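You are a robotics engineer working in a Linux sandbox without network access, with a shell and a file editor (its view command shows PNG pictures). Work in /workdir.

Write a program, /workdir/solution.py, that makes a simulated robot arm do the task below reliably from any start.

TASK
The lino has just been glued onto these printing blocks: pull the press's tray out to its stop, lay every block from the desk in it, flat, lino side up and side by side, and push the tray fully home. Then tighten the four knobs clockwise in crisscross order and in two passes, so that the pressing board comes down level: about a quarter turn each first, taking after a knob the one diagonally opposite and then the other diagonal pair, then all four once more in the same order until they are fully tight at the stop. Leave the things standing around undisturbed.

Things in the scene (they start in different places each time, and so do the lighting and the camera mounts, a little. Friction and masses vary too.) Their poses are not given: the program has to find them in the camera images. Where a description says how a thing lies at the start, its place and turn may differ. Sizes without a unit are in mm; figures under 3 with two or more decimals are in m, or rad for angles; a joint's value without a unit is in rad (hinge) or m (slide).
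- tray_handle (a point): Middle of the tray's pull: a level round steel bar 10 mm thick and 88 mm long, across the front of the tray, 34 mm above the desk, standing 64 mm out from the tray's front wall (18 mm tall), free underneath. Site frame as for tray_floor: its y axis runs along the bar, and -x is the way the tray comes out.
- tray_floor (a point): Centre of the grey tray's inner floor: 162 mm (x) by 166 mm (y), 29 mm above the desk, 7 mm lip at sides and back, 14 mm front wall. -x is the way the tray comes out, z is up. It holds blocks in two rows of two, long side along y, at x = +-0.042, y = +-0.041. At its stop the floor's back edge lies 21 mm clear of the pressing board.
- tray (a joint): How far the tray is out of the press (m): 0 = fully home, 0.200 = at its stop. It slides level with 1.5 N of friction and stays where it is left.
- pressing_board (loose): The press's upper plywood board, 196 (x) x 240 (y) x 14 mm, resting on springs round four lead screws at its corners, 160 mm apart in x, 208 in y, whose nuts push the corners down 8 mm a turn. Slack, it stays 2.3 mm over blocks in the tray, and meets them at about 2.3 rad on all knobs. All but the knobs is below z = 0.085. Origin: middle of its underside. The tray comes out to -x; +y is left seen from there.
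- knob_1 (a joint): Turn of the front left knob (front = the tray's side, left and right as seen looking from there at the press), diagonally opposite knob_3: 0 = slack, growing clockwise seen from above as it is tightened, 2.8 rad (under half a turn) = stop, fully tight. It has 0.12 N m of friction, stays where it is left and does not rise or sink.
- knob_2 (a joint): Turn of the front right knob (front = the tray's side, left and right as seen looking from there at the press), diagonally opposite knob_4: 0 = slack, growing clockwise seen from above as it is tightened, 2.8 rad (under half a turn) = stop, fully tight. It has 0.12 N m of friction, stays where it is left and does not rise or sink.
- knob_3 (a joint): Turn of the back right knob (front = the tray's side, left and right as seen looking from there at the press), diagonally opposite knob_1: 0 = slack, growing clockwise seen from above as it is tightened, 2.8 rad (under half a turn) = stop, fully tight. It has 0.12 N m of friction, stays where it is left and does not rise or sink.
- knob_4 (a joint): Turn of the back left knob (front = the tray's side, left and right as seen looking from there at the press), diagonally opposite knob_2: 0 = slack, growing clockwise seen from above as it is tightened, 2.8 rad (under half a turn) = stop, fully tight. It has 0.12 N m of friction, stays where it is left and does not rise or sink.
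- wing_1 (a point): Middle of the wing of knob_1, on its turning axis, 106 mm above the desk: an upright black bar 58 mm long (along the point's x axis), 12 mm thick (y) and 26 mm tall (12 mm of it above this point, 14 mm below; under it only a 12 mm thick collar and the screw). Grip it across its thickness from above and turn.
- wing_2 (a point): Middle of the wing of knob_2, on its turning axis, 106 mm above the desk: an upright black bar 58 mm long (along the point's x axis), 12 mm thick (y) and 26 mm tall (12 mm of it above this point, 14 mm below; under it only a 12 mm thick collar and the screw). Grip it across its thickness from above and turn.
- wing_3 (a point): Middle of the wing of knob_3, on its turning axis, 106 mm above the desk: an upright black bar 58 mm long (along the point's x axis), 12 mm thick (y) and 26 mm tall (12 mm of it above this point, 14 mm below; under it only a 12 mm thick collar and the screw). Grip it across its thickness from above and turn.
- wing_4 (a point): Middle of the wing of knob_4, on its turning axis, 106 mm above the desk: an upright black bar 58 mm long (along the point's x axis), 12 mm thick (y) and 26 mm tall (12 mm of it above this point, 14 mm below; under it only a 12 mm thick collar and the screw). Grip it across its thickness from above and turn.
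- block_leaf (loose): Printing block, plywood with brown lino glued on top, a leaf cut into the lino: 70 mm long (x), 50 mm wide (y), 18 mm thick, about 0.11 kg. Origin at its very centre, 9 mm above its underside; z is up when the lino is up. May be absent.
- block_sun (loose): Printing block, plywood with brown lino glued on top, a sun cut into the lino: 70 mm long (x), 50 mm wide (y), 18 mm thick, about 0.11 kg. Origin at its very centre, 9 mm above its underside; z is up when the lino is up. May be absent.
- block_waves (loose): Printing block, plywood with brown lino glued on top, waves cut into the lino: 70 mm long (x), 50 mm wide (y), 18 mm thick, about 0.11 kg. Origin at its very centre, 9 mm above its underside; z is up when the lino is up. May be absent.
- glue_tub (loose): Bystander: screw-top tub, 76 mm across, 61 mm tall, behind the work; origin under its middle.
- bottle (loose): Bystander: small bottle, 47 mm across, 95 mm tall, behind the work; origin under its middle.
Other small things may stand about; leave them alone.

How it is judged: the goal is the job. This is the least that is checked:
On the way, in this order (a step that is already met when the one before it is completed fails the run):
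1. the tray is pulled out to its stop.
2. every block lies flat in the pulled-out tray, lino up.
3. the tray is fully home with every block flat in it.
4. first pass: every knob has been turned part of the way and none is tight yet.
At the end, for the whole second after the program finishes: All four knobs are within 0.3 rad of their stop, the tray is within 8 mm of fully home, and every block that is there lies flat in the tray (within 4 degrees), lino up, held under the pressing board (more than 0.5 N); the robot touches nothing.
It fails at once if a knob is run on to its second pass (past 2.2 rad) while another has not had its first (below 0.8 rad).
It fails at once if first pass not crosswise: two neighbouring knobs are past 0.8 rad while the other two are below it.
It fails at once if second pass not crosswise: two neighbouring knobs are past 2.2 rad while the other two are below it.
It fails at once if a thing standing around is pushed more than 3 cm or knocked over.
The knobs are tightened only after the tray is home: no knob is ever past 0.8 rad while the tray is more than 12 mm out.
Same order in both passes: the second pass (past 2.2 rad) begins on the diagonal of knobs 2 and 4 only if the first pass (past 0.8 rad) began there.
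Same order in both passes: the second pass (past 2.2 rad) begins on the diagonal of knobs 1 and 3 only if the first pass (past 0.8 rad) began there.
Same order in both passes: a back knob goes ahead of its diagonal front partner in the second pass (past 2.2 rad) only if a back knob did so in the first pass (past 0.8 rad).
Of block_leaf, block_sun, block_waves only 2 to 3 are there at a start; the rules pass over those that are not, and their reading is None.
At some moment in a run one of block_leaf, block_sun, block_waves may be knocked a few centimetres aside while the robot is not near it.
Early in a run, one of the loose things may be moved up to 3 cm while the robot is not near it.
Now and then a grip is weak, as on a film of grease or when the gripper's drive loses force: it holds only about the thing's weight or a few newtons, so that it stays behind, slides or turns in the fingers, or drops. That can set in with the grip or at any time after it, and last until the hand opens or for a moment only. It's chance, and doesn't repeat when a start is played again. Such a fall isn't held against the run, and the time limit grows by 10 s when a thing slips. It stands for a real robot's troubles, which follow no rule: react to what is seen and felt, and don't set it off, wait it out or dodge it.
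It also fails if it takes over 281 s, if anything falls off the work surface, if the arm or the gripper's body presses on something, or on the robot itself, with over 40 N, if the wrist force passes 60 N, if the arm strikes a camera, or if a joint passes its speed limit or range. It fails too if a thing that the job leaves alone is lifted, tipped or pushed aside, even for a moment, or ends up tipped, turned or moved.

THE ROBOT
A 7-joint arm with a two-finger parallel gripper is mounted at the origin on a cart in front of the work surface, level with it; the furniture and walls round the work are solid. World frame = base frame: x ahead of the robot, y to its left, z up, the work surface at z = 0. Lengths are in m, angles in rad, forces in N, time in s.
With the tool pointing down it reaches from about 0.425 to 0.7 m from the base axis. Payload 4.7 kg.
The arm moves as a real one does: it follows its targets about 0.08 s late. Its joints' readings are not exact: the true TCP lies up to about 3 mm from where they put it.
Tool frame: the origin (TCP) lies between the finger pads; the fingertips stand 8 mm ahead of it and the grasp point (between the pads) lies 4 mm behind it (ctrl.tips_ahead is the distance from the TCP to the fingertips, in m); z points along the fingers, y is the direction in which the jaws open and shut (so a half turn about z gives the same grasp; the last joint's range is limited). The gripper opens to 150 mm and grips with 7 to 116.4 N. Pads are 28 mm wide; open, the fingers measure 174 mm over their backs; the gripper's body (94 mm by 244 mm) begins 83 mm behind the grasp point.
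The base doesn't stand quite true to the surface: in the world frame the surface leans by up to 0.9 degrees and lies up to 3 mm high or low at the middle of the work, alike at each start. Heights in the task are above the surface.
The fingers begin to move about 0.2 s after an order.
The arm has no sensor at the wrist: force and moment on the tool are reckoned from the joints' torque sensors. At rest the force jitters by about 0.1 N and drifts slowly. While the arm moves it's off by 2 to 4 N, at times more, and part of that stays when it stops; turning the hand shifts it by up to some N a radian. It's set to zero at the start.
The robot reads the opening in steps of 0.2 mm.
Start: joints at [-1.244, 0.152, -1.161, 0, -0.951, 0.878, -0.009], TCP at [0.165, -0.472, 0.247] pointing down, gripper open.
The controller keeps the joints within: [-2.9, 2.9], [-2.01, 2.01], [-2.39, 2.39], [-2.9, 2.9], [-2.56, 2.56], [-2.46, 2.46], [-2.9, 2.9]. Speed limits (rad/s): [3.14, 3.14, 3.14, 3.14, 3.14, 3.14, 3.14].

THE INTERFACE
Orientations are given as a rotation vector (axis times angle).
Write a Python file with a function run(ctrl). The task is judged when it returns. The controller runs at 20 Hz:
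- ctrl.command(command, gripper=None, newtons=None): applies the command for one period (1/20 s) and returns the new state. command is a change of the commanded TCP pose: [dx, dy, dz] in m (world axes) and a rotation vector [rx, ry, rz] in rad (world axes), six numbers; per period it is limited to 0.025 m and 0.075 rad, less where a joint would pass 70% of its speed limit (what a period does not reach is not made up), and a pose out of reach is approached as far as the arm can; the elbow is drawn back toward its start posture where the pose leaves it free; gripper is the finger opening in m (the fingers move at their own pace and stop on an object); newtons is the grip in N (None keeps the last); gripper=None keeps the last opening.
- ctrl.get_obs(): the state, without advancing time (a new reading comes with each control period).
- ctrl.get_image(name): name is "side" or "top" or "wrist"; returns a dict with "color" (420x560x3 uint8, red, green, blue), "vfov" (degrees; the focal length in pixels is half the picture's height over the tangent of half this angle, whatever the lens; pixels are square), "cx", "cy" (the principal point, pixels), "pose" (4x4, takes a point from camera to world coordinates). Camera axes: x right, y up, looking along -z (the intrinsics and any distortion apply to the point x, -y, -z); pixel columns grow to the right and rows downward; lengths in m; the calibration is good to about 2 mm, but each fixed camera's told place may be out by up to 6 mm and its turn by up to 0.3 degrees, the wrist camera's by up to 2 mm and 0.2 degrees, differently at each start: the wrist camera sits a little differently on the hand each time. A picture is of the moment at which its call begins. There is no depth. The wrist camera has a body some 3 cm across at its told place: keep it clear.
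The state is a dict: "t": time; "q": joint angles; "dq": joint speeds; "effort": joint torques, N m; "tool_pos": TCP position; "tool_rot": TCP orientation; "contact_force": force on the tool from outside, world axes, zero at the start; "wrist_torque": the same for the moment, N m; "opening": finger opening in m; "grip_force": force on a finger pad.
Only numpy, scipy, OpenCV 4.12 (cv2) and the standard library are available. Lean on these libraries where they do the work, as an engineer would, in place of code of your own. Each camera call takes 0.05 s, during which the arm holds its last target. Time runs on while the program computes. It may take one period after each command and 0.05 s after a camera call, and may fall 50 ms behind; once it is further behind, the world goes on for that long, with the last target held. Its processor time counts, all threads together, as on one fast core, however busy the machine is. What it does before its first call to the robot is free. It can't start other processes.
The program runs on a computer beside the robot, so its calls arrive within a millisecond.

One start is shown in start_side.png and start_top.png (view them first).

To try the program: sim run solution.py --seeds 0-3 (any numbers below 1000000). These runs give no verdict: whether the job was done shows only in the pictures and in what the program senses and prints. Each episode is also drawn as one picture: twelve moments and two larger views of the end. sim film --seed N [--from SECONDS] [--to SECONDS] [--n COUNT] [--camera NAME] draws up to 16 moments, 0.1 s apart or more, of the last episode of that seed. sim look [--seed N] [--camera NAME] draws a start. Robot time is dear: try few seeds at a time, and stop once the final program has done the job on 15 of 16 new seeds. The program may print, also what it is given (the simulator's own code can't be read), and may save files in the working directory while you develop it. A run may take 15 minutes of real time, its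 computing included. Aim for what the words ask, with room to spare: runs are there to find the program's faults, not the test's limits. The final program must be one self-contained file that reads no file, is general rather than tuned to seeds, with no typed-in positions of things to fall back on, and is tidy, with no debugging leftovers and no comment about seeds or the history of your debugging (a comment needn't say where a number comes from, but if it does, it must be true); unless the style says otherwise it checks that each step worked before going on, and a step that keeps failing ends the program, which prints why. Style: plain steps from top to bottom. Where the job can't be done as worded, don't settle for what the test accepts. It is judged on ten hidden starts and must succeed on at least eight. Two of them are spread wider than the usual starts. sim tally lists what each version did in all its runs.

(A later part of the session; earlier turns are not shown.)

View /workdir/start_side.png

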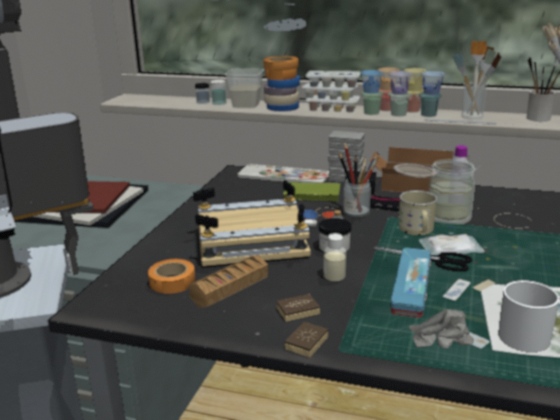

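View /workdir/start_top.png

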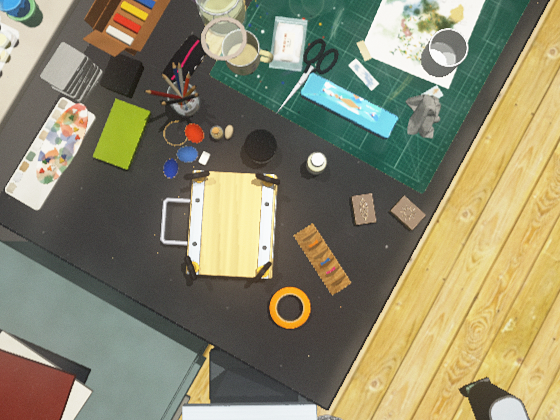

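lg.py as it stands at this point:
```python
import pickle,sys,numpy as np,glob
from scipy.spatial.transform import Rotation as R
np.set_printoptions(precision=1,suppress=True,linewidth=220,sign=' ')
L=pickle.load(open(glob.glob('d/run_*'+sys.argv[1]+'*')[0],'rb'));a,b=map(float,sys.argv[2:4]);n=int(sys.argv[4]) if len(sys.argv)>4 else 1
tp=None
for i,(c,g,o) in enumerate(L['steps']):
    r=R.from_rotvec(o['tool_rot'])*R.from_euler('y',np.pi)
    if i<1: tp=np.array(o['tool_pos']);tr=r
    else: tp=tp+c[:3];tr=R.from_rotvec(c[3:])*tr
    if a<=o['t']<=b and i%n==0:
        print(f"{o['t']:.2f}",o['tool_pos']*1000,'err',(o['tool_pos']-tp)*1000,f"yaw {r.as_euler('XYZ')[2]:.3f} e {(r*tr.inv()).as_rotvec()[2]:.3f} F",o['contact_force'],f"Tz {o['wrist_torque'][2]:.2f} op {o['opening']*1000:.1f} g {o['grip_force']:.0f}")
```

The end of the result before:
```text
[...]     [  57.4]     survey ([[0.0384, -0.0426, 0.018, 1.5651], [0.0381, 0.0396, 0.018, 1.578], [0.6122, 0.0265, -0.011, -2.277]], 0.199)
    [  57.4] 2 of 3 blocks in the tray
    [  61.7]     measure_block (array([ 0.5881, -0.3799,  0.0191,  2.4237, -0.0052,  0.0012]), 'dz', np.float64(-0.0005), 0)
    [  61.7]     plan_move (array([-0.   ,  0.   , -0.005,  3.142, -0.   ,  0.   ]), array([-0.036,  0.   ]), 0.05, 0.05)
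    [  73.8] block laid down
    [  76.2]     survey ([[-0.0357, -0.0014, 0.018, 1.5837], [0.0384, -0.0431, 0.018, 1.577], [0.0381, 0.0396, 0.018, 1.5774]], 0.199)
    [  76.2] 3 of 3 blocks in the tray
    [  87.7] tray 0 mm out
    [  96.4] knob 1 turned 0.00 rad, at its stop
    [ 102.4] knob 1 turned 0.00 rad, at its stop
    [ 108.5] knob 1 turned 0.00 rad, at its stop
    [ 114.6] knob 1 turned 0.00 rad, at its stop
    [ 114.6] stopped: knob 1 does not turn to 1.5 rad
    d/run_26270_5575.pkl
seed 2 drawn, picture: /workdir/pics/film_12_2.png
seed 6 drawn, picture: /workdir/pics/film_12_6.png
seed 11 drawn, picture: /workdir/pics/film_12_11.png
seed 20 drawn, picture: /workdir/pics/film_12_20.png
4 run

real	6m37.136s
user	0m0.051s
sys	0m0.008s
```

```bash
cd /workdir; sed -i 's/g {o\[.grip_force.\]:.0f}"/g {o['"'grip_force'"']:.0f} e7 {o['"'effort'"'][6]:.2f} q7 {o['"'q'"'][6]:.2f}"/' lg.py; python3 lg.py 26270 92.5 95 2; echo; python3 lg.py 26351 123.5 126 2; echo;  python3 lg.py 26351 28.5 31.5 2; echo; python3 lg.py 26351 45 47 1
```

```bash
cd /workdir; sim film --seed 6 --from 28 --to 31 --n 4 --camera side; sim film --seed 6 --from 24 --to 31 --n 4 --camera wrist
```

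```text
92.54 [ 660.9  117.1  124.3] err [ 1.7 -3.6 11. ] yaw 1.919 e 0.003 F [ 2.8 -7.6  3.9] Tz 0.77 op 40.0 g 0 e7 0.95 q7 -1.75
92.64 [ 661.1  117.1  120.7] err [ 1.9 -3.6 11.4] yaw 1.919 e 0.003 F [ 1.3 -7.2  3.8] Tz 0.72 op 40.0 g 0 e7 0.89 q7 -1.75
92.74 [ 660.9  117.1  116.1] err [ 1.7 -3.6 10.8] yaw 1.919 e 0.003 F [ 1.8 -6.5  4.4] Tz 0.64 op 40.0 g 0 e7 0.82 q7 -1.75
92.84 [ 660.8  117.1  111.8] err [ 1.6 -3.6 10.5] yaw 1.919 e 0.003 F [ 1.2 -6.3  3.3] Tz 0.63 op 40.0 g 0 e7 0.78 q7 -1.75
92.94 [ 660.8  117.1  107.6] err [ 1.6 -3.6 10.1] yaw 1.919 e 0.003 F [ 2.  -6.5  5. ] Tz 0.63 op 40.0 g 0 e7 0.84 q7 -1.75
93.04 [ 660.5  117.   104.2] err [ 1.3 -3.7  8. ] yaw 1.919 e 0.003 F [ 2.2 -7.5  3.1] Tz 0.74 op 40.0 g 0 e7 0.92 q7 -1.75
93.14 [ 660.6  117.1  103.6] err [ 1.4 -3.7  7.4] yaw 1.919 e 0.003 F [ 1.8 -7.7  3.4] Tz 0.75 op 40.0 g 0 e7 0.94 q7 -1.75
93.24 [ 660.8  117.1  103.7] err [ 1.6 -3.6  7.4] yaw 1.919 e 0.003 F [ 1.4 -7.2  3.8] Tz 0.72 op 40.0 g 0 e7 0.91 q7 -1.75
93.34 [ 660.9  117.1  103.8] err [ 1.7 -3.6  7.5] yaw 1.919 e 0.003 F [ 1.9 -6.9  4.2] Tz 0.69 op 40.0 g 0 e7 0.88 q7 -1.75
93.44 [ 660.8  117.1  103.6] err [ 1.6 -3.7  7.3] yaw 1.919 e 0.003 F [ 2.  -7.   3.8] Tz 0.69 op 26.4 g 0 e7 0.85 q7 -1.75
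93.54 [ 661.4  117.3  103.7] err [ 2.2 -3.4  7.5] yaw 1.919 e 0.004 F [ 0.7 -7.5  4.2] Tz 0.73 op 11.8 g 55 e7 0.93 q7 -1.75
93.64 [ 661.5  117.3  103.7] err [ 2.3 -3.4  7.5] yaw 1.919 e 0.004 F [ 2.1 -6.8  3.2] Tz 0.71 op 11.8 g 55 e7 0.88 q7 -1.75
93.74 [ 661.5  117.3  103.7] err [ 2.3 -3.4  7.5] yaw 1.919 e 0.006 F [ 2.  -6.9  2.5] Tz 0.78 op 11.8 g 55 e7 0.98 q7 -1.75
93.84 [ 661.5  117.3  103.7] err [ 2.3 -3.4  7.5] yaw 1.911 e 0.016 F [ 2.1 -6.5  2.6] Tz 0.82 op 11.8 g 55 e7 1.01 q7 -1.74
93.94 [ 661.5  117.3  103.7] err [ 2.3 -3.4  7.5] yaw 1.900 e 0.005 F [ 2.2 -5.4  2.1] Tz 0.69 op 11.8 g 55 e7 0.88 q7 -1.73
94.04 [ 661.5  117.3  103.7] err [ 2.  -3.5  7.6] yaw 1.899 e 0.003 F [ 1.9 -5.5  4.8] Tz 0.68 op 11.8 g 55 e7 0.85 q7 -1.73
94.14 [ 661.5  117.3  103.7] err [ 1.8 -3.6  7.6] yaw 1.899 e 0.003 F [ 1.7 -5.8  8.2] Tz 0.70 op 11.8 g 55 e7 0.74 q7 -1.73
94.24 [ 661.5  117.3  103.7] err [ 1.8 -3.6  7.6] yaw 1.899 e 0.003 F [ 1.4 -5.8  8.4] Tz 0.71 op 11.8 g 55 e7 0.74 q7 -1.73
94.34 [ 661.2  117.2  103. ] err [ 1.5 -3.7  6.9] yaw 1.897 e 0.001 F [ 3.  -5.8  4.5] Tz 0.59 op 16.6 g 0 e7 0.73 q7 -1.73
94.44 [ 660.2  117.   102.3] err [ 0.5 -4.   6.3] yaw 1.897 e 0.001 F [ 2.3 -7.9  3.7] Tz 0.75 op 32.4 g 0 e7 0.70 q7 -1.73
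94.54 [ 660.2  117.   102.3] err [ 0.5 -3.9  6.2] yaw 1.897 e 0.001 F [ 2.2 -7.5  2.6] Tz 0.74 op 35.5 g 0 e7 0.54 q7 -1.73
94.64 [ 660.3  117.   102.5] err [ 0.7 -3.9  6.4] yaw 1.898 e 0.002 F [ 2.1 -6.8  3.8] Tz 0.67 op 35.9 g 0 e7 0.53 q7 -1.73
94.74 [ 659.8  116.9  102.1] err [ 0.1 -4.   5.9] yaw 1.899 e 0.002 F [ 1.7 -7.2  2.9] Tz 0.69 op 35.9 g 0 e7 0.52 q7 -1.73
94.84 [ 659.7  116.9  102.3] err [ 0.1 -4.   3.7] yaw 1.899 e 0.003 F [ 2.2 -7.4  2.8] Tz 0.73 op 36.1 g 0 e7 0.55 q7 -1.73
94.94 [ 659.8  117.   105.3] err [ 0.2 -4.  -1.5] yaw 1.899 e 0.003 F [ 2.1 -6.7  0.6] Tz 0.67 op 36.1 g 0 e7 0.47 q7 -1.73

123.59 [ 673.1  107.   128.8] err [ 1.5 -4.5  9.2] yaw 1.983 e 0.002 F [-1.6 -5.6  3.8] Tz 0.95 op 40.0 g 0 e7 1.12 q7 -1.83
123.69 [ 673.   107.4  125. ] err [ 1.5 -4.1  9.4] yaw 1.983 e 0.002 F [-2.  -4.5  3.4] Tz 0.78 op 40.0 g 0 e7 0.92 q7 -1.83
123.79 [ 673.1  107.8  121.4] err [ 1.5 -3.6  9.8] yaw 1.984 e 0.003 F [-2.2 -6.3  2.8] Tz 1.09 op 40.0 g 0 e7 1.25 q7 -1.83
123.89 [ 673.1  108.   117.8] err [ 1.5 -3.4 10.2] yaw 1.984 e 0.003 F [-3.5 -7.2  4.5] Tz 1.29 op 40.0 g 0 e7 1.46 q7 -1.83
123.99 [ 673.2  108.2  114.4] err [ 1.6 -3.3 10.8] yaw 1.984 e 0.003 F [-3.1 -5.8  2.5] Tz 1.05 op 40.0 g 0 e7 1.20 q7 -1.83
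124.09 [ 673.4  107.9  111. ] err [ 1.8 -3.5 11.4] yaw 1.984 e 0.003 F [-3.6 -4.9  2.2] Tz 0.92 op 40.0 g 0 e7 1.11 q7 -1.83
124.19 [ 673.4  107.8  107.8] err [ 1.9 -3.7 11. ] yaw 1.984 e 0.003 F [-4.3 -5.6  3.7] Tz 1.04 op 40.0 g 0 e7 1.27 q7 -1.83
124.29 [ 673.3  107.8  106.3] err [ 1.8 -3.7  9.7] yaw 1.984 e 0.003 F [-2.5 -5.4  2.7] Tz 0.93 op 40.0 g 0 e7 1.09 q7 -1.83
124.39 [ 673.7  107.9  106.4] err [ 2.1 -3.6  9.8] yaw 1.984 e 0.003 F [-2.4 -5.4  3.9] Tz 0.96 op 40.0 g 0 e7 1.15 q7 -1.83
124.49 [ 673.6  107.8  105.8] err [ 2.  -3.7  9.3] yaw 1.984 e 0.003 F [-2.4 -5.9  4.5] Tz 1.03 op 40.0 g 0 e7 1.25 q7 -1.83
124.59 [ 673.4  107.8  105. ] err [ 1.8 -3.7  8.4] yaw 1.984 e 0.003 F [-2.  -6.7  3.2] Tz 1.16 op 35.2 g 0 e7 1.33 q7 -1.83
124.69 [ 673.3  107.8  104.5] err [ 1.7 -3.7  7.9] yaw 1.984 e 0.003 F [-2.4 -5.7  4.1] Tz 1.00 op 16.1 g 0 e7 1.21 q7 -1.83
124.79 [ 673.7  108.   104.5] err [ 2.2 -3.5  7.9] yaw 1.984 e 0.004 F [-2.1 -5.2  5.4] Tz 1.02 op 11.8 g 55 e7 1.17 q7 -1.83
124.89 [ 673.7  108.   104.4] err [ 2.2 -3.5  7.9] yaw 1.984 e 0.004 F [-1.9 -5.3  5.9] Tz 1.02 op 11.8 g 55 e7 1.22 q7 -1.83
124.99 [ 673.7  108.   104.4] err [ 2.2 -3.5  7.9] yaw 1.984 e 0.004 F [-1.4 -5.6  6.3] Tz 1.02 op 11.8 g 55 e7 1.21 q7 -1.83
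125.09 [ 673.7  108.   104.4] err [ 1.9 -3.6  7.7] yaw 1.984 e 0.004 F [-1.3 -5.6  7.5] Tz 1.02 op 11.8 g 55 e7 1.22 q7 -1.83
125.19 [ 673.7  108.   104.4] err [ 1.8 -3.6  7.6] yaw 1.984 e 0.004 F [-1.1 -5.5  9.2] Tz 0.98 op 11.8 g 55 e7 1.18 q7 -1.83
125.29 [ 673.7  108.   104.4] err [ 1.8 -3.6  7.6] yaw 1.984 e 0.004 F [-1.1 -5.3  9. ] Tz 0.98 op 11.8 g 55 e7 1.17 q7 -1.83
125.39 [ 673.7  107.9  103.6] err [ 1.8 -3.6  6.9] yaw 1.983 e 0.003 F [-1.3 -5.6  2.9] Tz 0.96 op 16.6 g 0 e7 1.12 q7 -1.83
125.49 [ 673.5  107.8  102.9] err [ 1.7 -3.7  6.1] yaw 1.983 e 0.003 F [-2.8 -5.9  3.1] Tz 1.05 op 32.4 g 0 e7 1.19 q7 -1.83
125.59 [ 673.5  107.8  102.8] err [ 1.6 -3.7  6.1] yaw 1.983 e 0.003 F [-4.  -5.   3.6] Tz 0.97 op 35.5 g 0 e7 1.11 q7 -1.83
125.69 [ 673.6  107.8  103.1] err [ 1.7 -3.7  6.3] yaw 1.983 e 0.003 F [-3.6 -5.8  4.2] Tz 1.05 op 35.9 g 0 e7 1.12 q7 -1.83
125.79 [ 673.4  107.8  102.8] err [ 1.5 -3.8  5.9] yaw 1.983 e 0.003 F [-4.5 -5.7  3.7] Tz 1.06 op 35.9 g 0 e7 1.08 q7 -1.83
125.89 [ 673.6  107.8  103. ] err [ 1.7 -3.7  3.7] yaw 1.983 e 0.003 F [-3.8 -6.5  4.1] Tz 1.22 op 36.1 g 0 e7 1.27 q7 -1.83
125.99 [ 671.9  107.6  105.5] err [ 0. -4. -2.] yaw 1.983 e 0.003 F [-2.8 -5.7  0.9] Tz 0.99 op 36.1 g 0 e7 0.99 q7 -1.83

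28.52 [688.4 -99.7  24.4] err [ 1.4 -4.  10.1] yaw -1.255 e 0.004 F [-1.5 -0.7  4.5] Tz -0.07 op 75.9 g 0 e7 -0.21 q7 1.00
28.62 [688.5 -99.7  20.5] err [ 1.5 -4.  10.1] yaw -1.255 e 0.004 F [-0.4 -1.8  3.4] Tz -0.19 op 75.9 g 0 e7 -0.36 q7 1.00
28.73 [688.4 -99.7  16.6] err [ 1.4 -4.   9. ] yaw -1.255 e 0.004 F [-0.8 -1.7  2.8] Tz -0.21 op 75.9 g 0 e7 -0.40 q7 1.00
28.82 [688.2 -99.7  14.6] err [ 1.2 -4.   7.2] yaw -1.255 e 0.004 F [-0.5 -1.4  4.5] Tz -0.14 op 75.9 g 0 e7 -0.27 q7 1.00
28.93 [688.8 -99.8  14.8] err [ 1.8 -4.1  7.5] yaw -1.255 e 0.004 F [-1.8 -1.1  4. ] Tz -0.13 op 75.9 g 0 e7 -0.36 q7 1.00
29.02 [688.7 -99.8  14.5] err [ 1.7 -4.1  7.2] yaw -1.255 e 0.004 F [-1.5 -1.1  3.7] Tz -0.16 op 75.9 g 0 e7 -0.34 q7 1.00
29.12 [689.2 -99.9  14.7] err [ 2.2 -4.1  7.4] yaw -1.255 e 0.003 F [-0.8 -1.6  3.9] Tz -0.35 op 71.2 g 0 e7 -0.53 q7 1.00
29.23 [689.2 -99.9  14.7] err [ 2.2 -4.2  7.3] yaw -1.255 e 0.004 F [-1.4 -2.5  4.1] Tz -0.31 op 69.6 g 55 e7 -0.49 q7 1.00
29.32 [689.2 -99.9  14.7] err [ 2.2 -4.2  7.3] yaw -1.255 e 0.004 F [-0.9 -2.2  4.2] Tz -0.31 op 69.6 g 55 e7 -0.40 q7 1.00
29.43 [689.  -99.8  14.6] err [ 2.  -4.1  7.3] yaw -1.255 e 0.004 F [-0.6 -1.8  6.5] Tz -0.26 op 69.6 g 55 e7 -0.27 q7 1.00
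29.52 [689.  -99.8  14.6] err [ 2.  -4.1  6.8] yaw -1.255 e 0.004 F [ 0.  -2.1  7.2] Tz -0.27 op 69.6 g 55 e7 -0.28 q7 1.00
29.62 [688.8 -99.8  14.7] err [ 1.8 -4.1  3.9] yaw -1.254 e 0.004 F [ 1.8 -1.7  6.6] Tz -0.18 op 69.6 g 55 e7 -0.03 q7 1.00
29.73 [688.1 -99.9  14.9] err [ 1.1 -4.2 -2.9] yaw -1.256 e 0.003 F [ 1.9 -4.3  0.3] Tz -0.28 op 69.6 g 55 e7 -0.03 q7 1.00
29.82 [ 686.2 -100.4   20. ] err [-0.8 -4.7 -8.4] yaw -1.258 e 0.003 F [ 0.3 -5.2 -2.3] Tz -0.02 op 69.6 g 55 e7 0.10 q7 1.00
29.93 [ 686.3 -100.3   31.1] err [-0.7 -4.5 -9.2] yaw -1.257 e 0.003 F [-2.  -3.2 -1.1] Tz 0.02 op 69.6 g 55 e7 0.13 q7 1.01
30.02 [685.  -99.2  44.5] err [-2.  -3.4 -7.8] yaw -1.256 e 0.005 F [-3.2  1.2  1. ] Tz 0.03 op 69.6 g 55 e7 0.15 q7 1.01
30.12 [686.5 -99.4  59.3] err [-0.5 -3.6 -5. ] yaw -1.255 e 0.006 F [-1.3 -0.2  1.6] Tz -0.06 op 69.6 g 55 e7 0.09 q7 1.02
30.23 [ 687.6 -100.1   73.7] err [ 0.6 -4.4 -2.6] yaw -1.254 e 0.005 F [-2.  -1.6 -0.3] Tz -0.11 op 69.6 g 55 e7 -0.06 q7 1.02
30.32 [ 688.  -100.    86.8] err [ 1.  -4.3 -1.5] yaw -1.255 e 0.004 F [-0.3 -1.2  0.1] Tz -0.01 op 69.6 g 55 e7 0.09 q7 1.02
30.43 [688.2 -99.7  91.4] err [ 1.4 -3.8  0.8] yaw -1.246 e 0.012 F [  2.9  -0.7 -29.1] Tz 0.02 op 69.6 g 55 e7 0.37 q7 1.02
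30.52 [688.2 -99.5  92.7] err [ 1.8 -3.3  9.4] yaw -1.244 e 0.011 F [  0.7  -0.3 -18.9] Tz -0.01 op 69.6 g 55 e7 -0.15 q7 1.02
30.62 [688.1 -99.5  92.3] err [ 1.7 -3.3  9.5] yaw -1.244 e 0.010 F [  0.4  -0.  -16.2] Tz -0.09 op 69.6 g 55 e7 -0.21 q7 1.02
30.73 [688.1 -99.5  92. ] err [ 1.7 -3.2 11.6] yaw -1.245 e 0.010 F [  0.7  -1.  -11.2] Tz 0.03 op 69.6 g 55 e7 0.10 q7 1.02
30.82 [688.2 -99.3  91. ] err [ 1.7 -3.1 16.4] yaw -1.245 e 0.009 F [-1.  -0.9  1.8] Tz 0.16 op 69.6 g 55 e7 0.22 q7 1.02
30.93 [689.6 -98.4  85.3] err [ 3.  -2.3 19.5] yaw -1.246 e 0.008 F [ 0.2 -2.2  4.2] Tz -0.26 op 69.6 g 55 e7 -0.34 q7 1.02
31.02 [689.1 -98.2  76.3] err [ 2.4 -2.2 20.4] yaw -1.248 e 0.007 F [-1.2  0.6  2.5] Tz 0.13 op 69.6 g 55 e7 -0.05 q7 1.01
31.12 [690.5 -98.6  67.2] err [ 3.7 -2.8 21.1] yaw -1.250 e 0.006 F [-1.4 -0.7  3.6] Tz -0.05 op 69.6 g 55 e7 -0.23 q7 1.01
31.23 [689.2 -98.3  54.8] err [ 2.3 -2.5 16.7] yaw -1.252 e 0.005 F [-1.4 -2.2  2.7] Tz -0.29 op 69.6 g 55 e7 -0.47 q7 1.01
31.32 [688.8 -98.1  45.7] err [ 1.8 -2.3 12.5] yaw -1.253 e 0.005 F [-1.   0.   2.9] Tz 0.07 op 69.6 g 55 e7 -0.06 q7 1.01
31.43 [688.7 -98.6  41.1] err [ 1.7 -2.9  9.6] yaw -1.254 e 0.004 F [-1.1 -0.6  1.2] Tz -0.05 op 69.6 g 55 e7 -0.23 q7 1.01

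45.00 [ 687.4 -100.8   14.7] err [ 2.  -4.1  7.4] yaw -1.251 e 0.004 F [-0.7 -0.6  4.4] Tz -0.03 op 75.9 g 0 e7 -0.13 q7 0.99
45.05 [ 687.6 -100.8   14.7] err [ 2.2 -4.1  7.3] yaw -1.251 e 0.003 F [ 0.2 -0.2  4.3] Tz -0.06 op 71.2 g 0 e7 -0.19 q7 0.99
45.10 [ 687.6 -100.8   14.7] err [ 2.2 -4.1  7.3] yaw -1.251 e 0.003 F [-0.8 -0.2  4.2] Tz 0.01 op 69.6 g 55 e7 -0.13 q7 0.99
45.15 [ 687.6 -100.8   14.7] err [ 2.2 -4.1  7.3] yaw -1.251 e 0.004 F [-0.6 -0.2  4.5] Tz 0.06 op 69.6 g 55 e7 -0.06 q7 0.99
45.20 [ 687.6 -100.9   14.7] err [ 2.2 -4.1  7.3] yaw -1.251 e 0.004 F [ 0.3  0.1  4.2] Tz 0.06 op 69.6 g 55 e7 -0.04 q7 0.99
45.25 [ 687.6 -100.8   14.7] err [ 2.1 -4.1  7.3] yaw -1.251 e 0.004 F [ 0.2 -0.1  4.8] Tz 0.06 op 69.6 g 55 e7 0.01 q7 0.99
45.30 [ 687.4 -100.8   14.7] err [ 2.  -4.1  7.3] yaw -1.251 e 0.004 F [ 0.8 -0.1  4.4] Tz 0.06 op 69.6 g 55 e7 0.02 q7 0.99
45.35 [ 687.4 -100.8   14.7] err [ 2.  -4.   7.3] yaw -1.251 e 0.004 F [ 0.8 -1.   6.8] Tz -0.05 op 69.6 g 55 e7 -0.04 q7 0.99
45.40 [ 687.4 -100.8   14.6] err [ 2.  -4.1  7.2] yaw -1.251 e 0.004 F [ 1.  -0.8  7.5] Tz -0.01 op 69.6 g 55 e7 -0.01 q7 0.99
45.45 [ 687.4 -100.8   14.6] err [ 1.9 -4.1  6.8] yaw -1.251 e 0.004 F [ 1.3 -1.   7.6] Tz -0.04 op 69.6 g 55 e7 -0.02 q7 0.99
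45.50 [ 687.3 -100.7   14.7] err [ 1.9 -4.   5.8] yaw -1.251 e 0.004 F [ 1.1 -0.7  8.1] Tz -0.02 op 69.6 g 55 e7 0.04 q7 0.99
45.55 [ 687.1 -100.6   14.7] err [ 1.7 -3.9  3.9] yaw -1.249 e 0.005 F [ 1.3 -0.8  8.1] Tz -0.07 op 69.6 g 55 e7 0.09 q7 0.99
45.60 [ 686.7 -100.6   14.7] err [ 1.3 -3.9  0.9] yaw -1.247 e 0.007 F [ 1.3 -0.8  6.5] Tz -0.01 op 69.6 g 55 e7 0.21 q7 0.99
45.65 [ 686.2 -100.6   14.9] err [ 0.8 -3.9 -3. ] yaw -1.249 e 0.006 F [ 2.  -1.8  0.9] Tz 0.05 op 69.6 g 55 e7 0.34 q7 0.99
45.70 [ 685.1 -100.8   16.3] err [-0.3 -4.1 -6.5] yaw -1.254 e 0.002 F [ 2.  -2.8 -0.7] Tz -0.00 op 69.6 g 55 e7 0.26 q7 1.00
45.75 [ 684.3 -101.1   19.9] err [-1.1 -4.4 -8.5] yaw -1.254 e 0.003 F [ 0.6 -5.3 -3.3] Tz -0.11 op 69.6 g 55 e7 0.01 q7 1.00
45.80 [ 684.3 -101.1   25.2] err [-1.1 -4.3 -9.1] yaw -1.254 e 0.003 F [-0.4 -5.2 -2.8] Tz -0.17 op 69.6 g 55 e7 -0.08 q7 1.00
45.85 [ 684.5 -100.9   32.3] err [-0.9 -4.2 -8. ] yaw -1.253 e 0.004 F [ 0.5 -2.7 -1.1] Tz 0.10 op 69.6 g 55 e7 0.22 q7 1.00
45.90 [ 684.6 -100.5   40.4] err [-0.8 -3.8 -5.9] yaw -1.252 e 0.005 F [-0.4  0.9  0.1] Tz 0.04 op 69.6 g 55 e7 0.18 q7 1.00
45.95 [ 684.9 -100.2   48.3] err [-0.5 -3.5 -4. ] yaw -1.251 e 0.006 F [-1.1 -0.2 -0.5] Tz -0.02 op 69.6 g 55 e7 0.06 q7 1.01
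46.00 [ 685.7 -100.3   55.4] err [ 0.3 -3.6 -2.9] yaw -1.250 e 0.006 F [-1.6 -1.6  0.9] Tz -0.21 op 69.6 g 55 e7 -0.13 q7 1.01
46.05 [ 686.  -100.6   62.2] err [ 0.6 -3.9 -2.1] yaw -1.250 e 0.005 F [-1.1 -0.2  0.5] Tz 0.04 op 69.6 g 55 e7 0.15 q7 1.01
46.10 [ 686.2 -100.8   68.7] err [ 0.7 -4.1 -1.6] yaw -1.250 e 0.005 F [-0.4  0.   0.6] Tz 0.09 op 69.6 g 55 e7 0.23 q7 1.01
46.15 [ 686.3 -101.    75. ] err [ 0.9 -4.3 -1.3] yaw -1.251 e 0.005 F [-1.3  0.9  1.1] Tz 0.16 op 69.6 g 55 e7 0.34 q7 1.01
46.20 [ 686.4 -100.9   81.3] err [ 1.  -4.2 -1. ] yaw -1.251 e 0.005 F [-0.6 -0.8  0.1] Tz -0.03 op 69.6 g 55 e7 0.10 q7 1.02
46.25 [ 686.6 -100.7   87.5] err [ 1.2 -4.  -0.8] yaw -1.251 e 0.005 F [ 0.   0.2  0.3] Tz 0.16 op 69.6 g 55 e7 0.34 q7 1.02
46.30 [ 686.8 -100.6   91. ] err [ 1.4 -3.9 -3.3] yaw -1.245 e 0.010 F [ -0.1  -2.  -22.2] Tz -0.15 op 69.6 g 55 e7 0.03 q7 1.01
46.35 [ 686.7 -100.5   91.6] err [ 1.5 -3.7  1. ] yaw -1.245 e 0.009 F [  2.9  -1.7 -29.4] Tz -0.32 op 69.6 g 55 e7 0.00 q7 1.01
46.40 [ 686.4 -100.5   93.4] err [ 1.3 -3.6  6.5] yaw -1.254 e -0.001 F [ -0.2  -0.2 -24.1] Tz -0.30 op 69.6 g 55 e7 -0.20 q7 1.02
46.45 [ 686.6 -100.3   93.1] err [ 1.6 -3.3  9.8] yaw -1.244 e 0.006 F [  2.8  -1.9 -17.8] Tz -0.28 op 69.4 g 55 e7 -0.37 q7 1.01
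46.50 [ 686.6 -100.2   93. ] err [ 1.7 -3.2  9.8] yaw -1.240 e 0.010 F [  1.3  -0.4 -16.1] Tz -0.08 op 69.4 g 55 e7 -0.18 q7 1.01
46.55 [ 686.6 -100.2   92.8] err [ 1.7 -3.2  9.9] yaw -1.240 e 0.010 F [  0.9  -0.7 -14.4] Tz -0.09 op 69.4 g 55 e7 -0.19 q7 1.01
46.60 [ 686.6 -100.3   92.7] err [ 1.7 -3.3 10.7] yaw -1.241 e 0.009 F [  1.   -0.3 -13.3] Tz -0.05 op 69.4 g 55 e7 -0.10 q7 1.01
46.65 [ 686.6 -100.3   92.5] err [ 1.7 -3.3 12. ] yaw -1.241 e 0.009 F [ -0.3  -1.6 -10. ] Tz -0.12 op 69.4 g 55 e7 -0.17 q7 1.01
46.70 [ 686.7 -100.2   92. ] err [ 1.7 -3.2 14.1] yaw -1.237 e 0.013 F [-0.9 -1.3 -4.2] Tz 0.04 op 69.4 g 55 e7 -0.01 q7 1.01
46.75 [ 686.8 -100.    91.3] err [ 1.8 -3.1 16.7] yaw -1.239 e 0.012 F [-2.  -1.5  2.1] Tz -0.07 op 69.6 g 55 e7 0.06 q7 1.01
46.80 [687.7 -99.7  89.2] err [ 2.7 -2.8 18.8] yaw -1.239 e 0.011 F [-1.2 -1.6  4.2] Tz -0.24 op 69.6 g 55 e7 0.01 q7 1.01
46.85 [688.1 -99.6  85. ] err [ 3.  -2.7 19.3] yaw -1.240 e 0.010 F [-1.2 -0.6  2.7] Tz -0.09 op 69.6 g 55 e7 0.09 q7 1.01
46.90 [687.5 -99.5  80.3] err [ 2.3 -2.6 19.4] yaw -1.242 e 0.009 F [-0.8 -1.3  1.4] Tz -0.14 op 69.6 g 55 e7 -0.04 q7 1.01
46.95 [687.6 -99.6  76.2] err [ 2.4 -2.7 20.3] yaw -1.244 e 0.007 F [-0.9 -1.8  2.3] Tz -0.20 op 69.6 g 55 e7 -0.22 q7 1.01
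47.00 [688.4 -99.7  72.2] err [ 3.2 -2.9 21.3] yaw -1.245 e 0.006 F [-1.7 -2.   3.7] Tz -0.25 op 69.6 g 55 e7 -0.50 q7 1.01
```

```text
picture: /workdir/pics/part_0_6.png
picture: /workdir/pics/part_1_6.png
```

View /workdir/pics/part_0_6.png

View /workdir/pics/part_1_6.png

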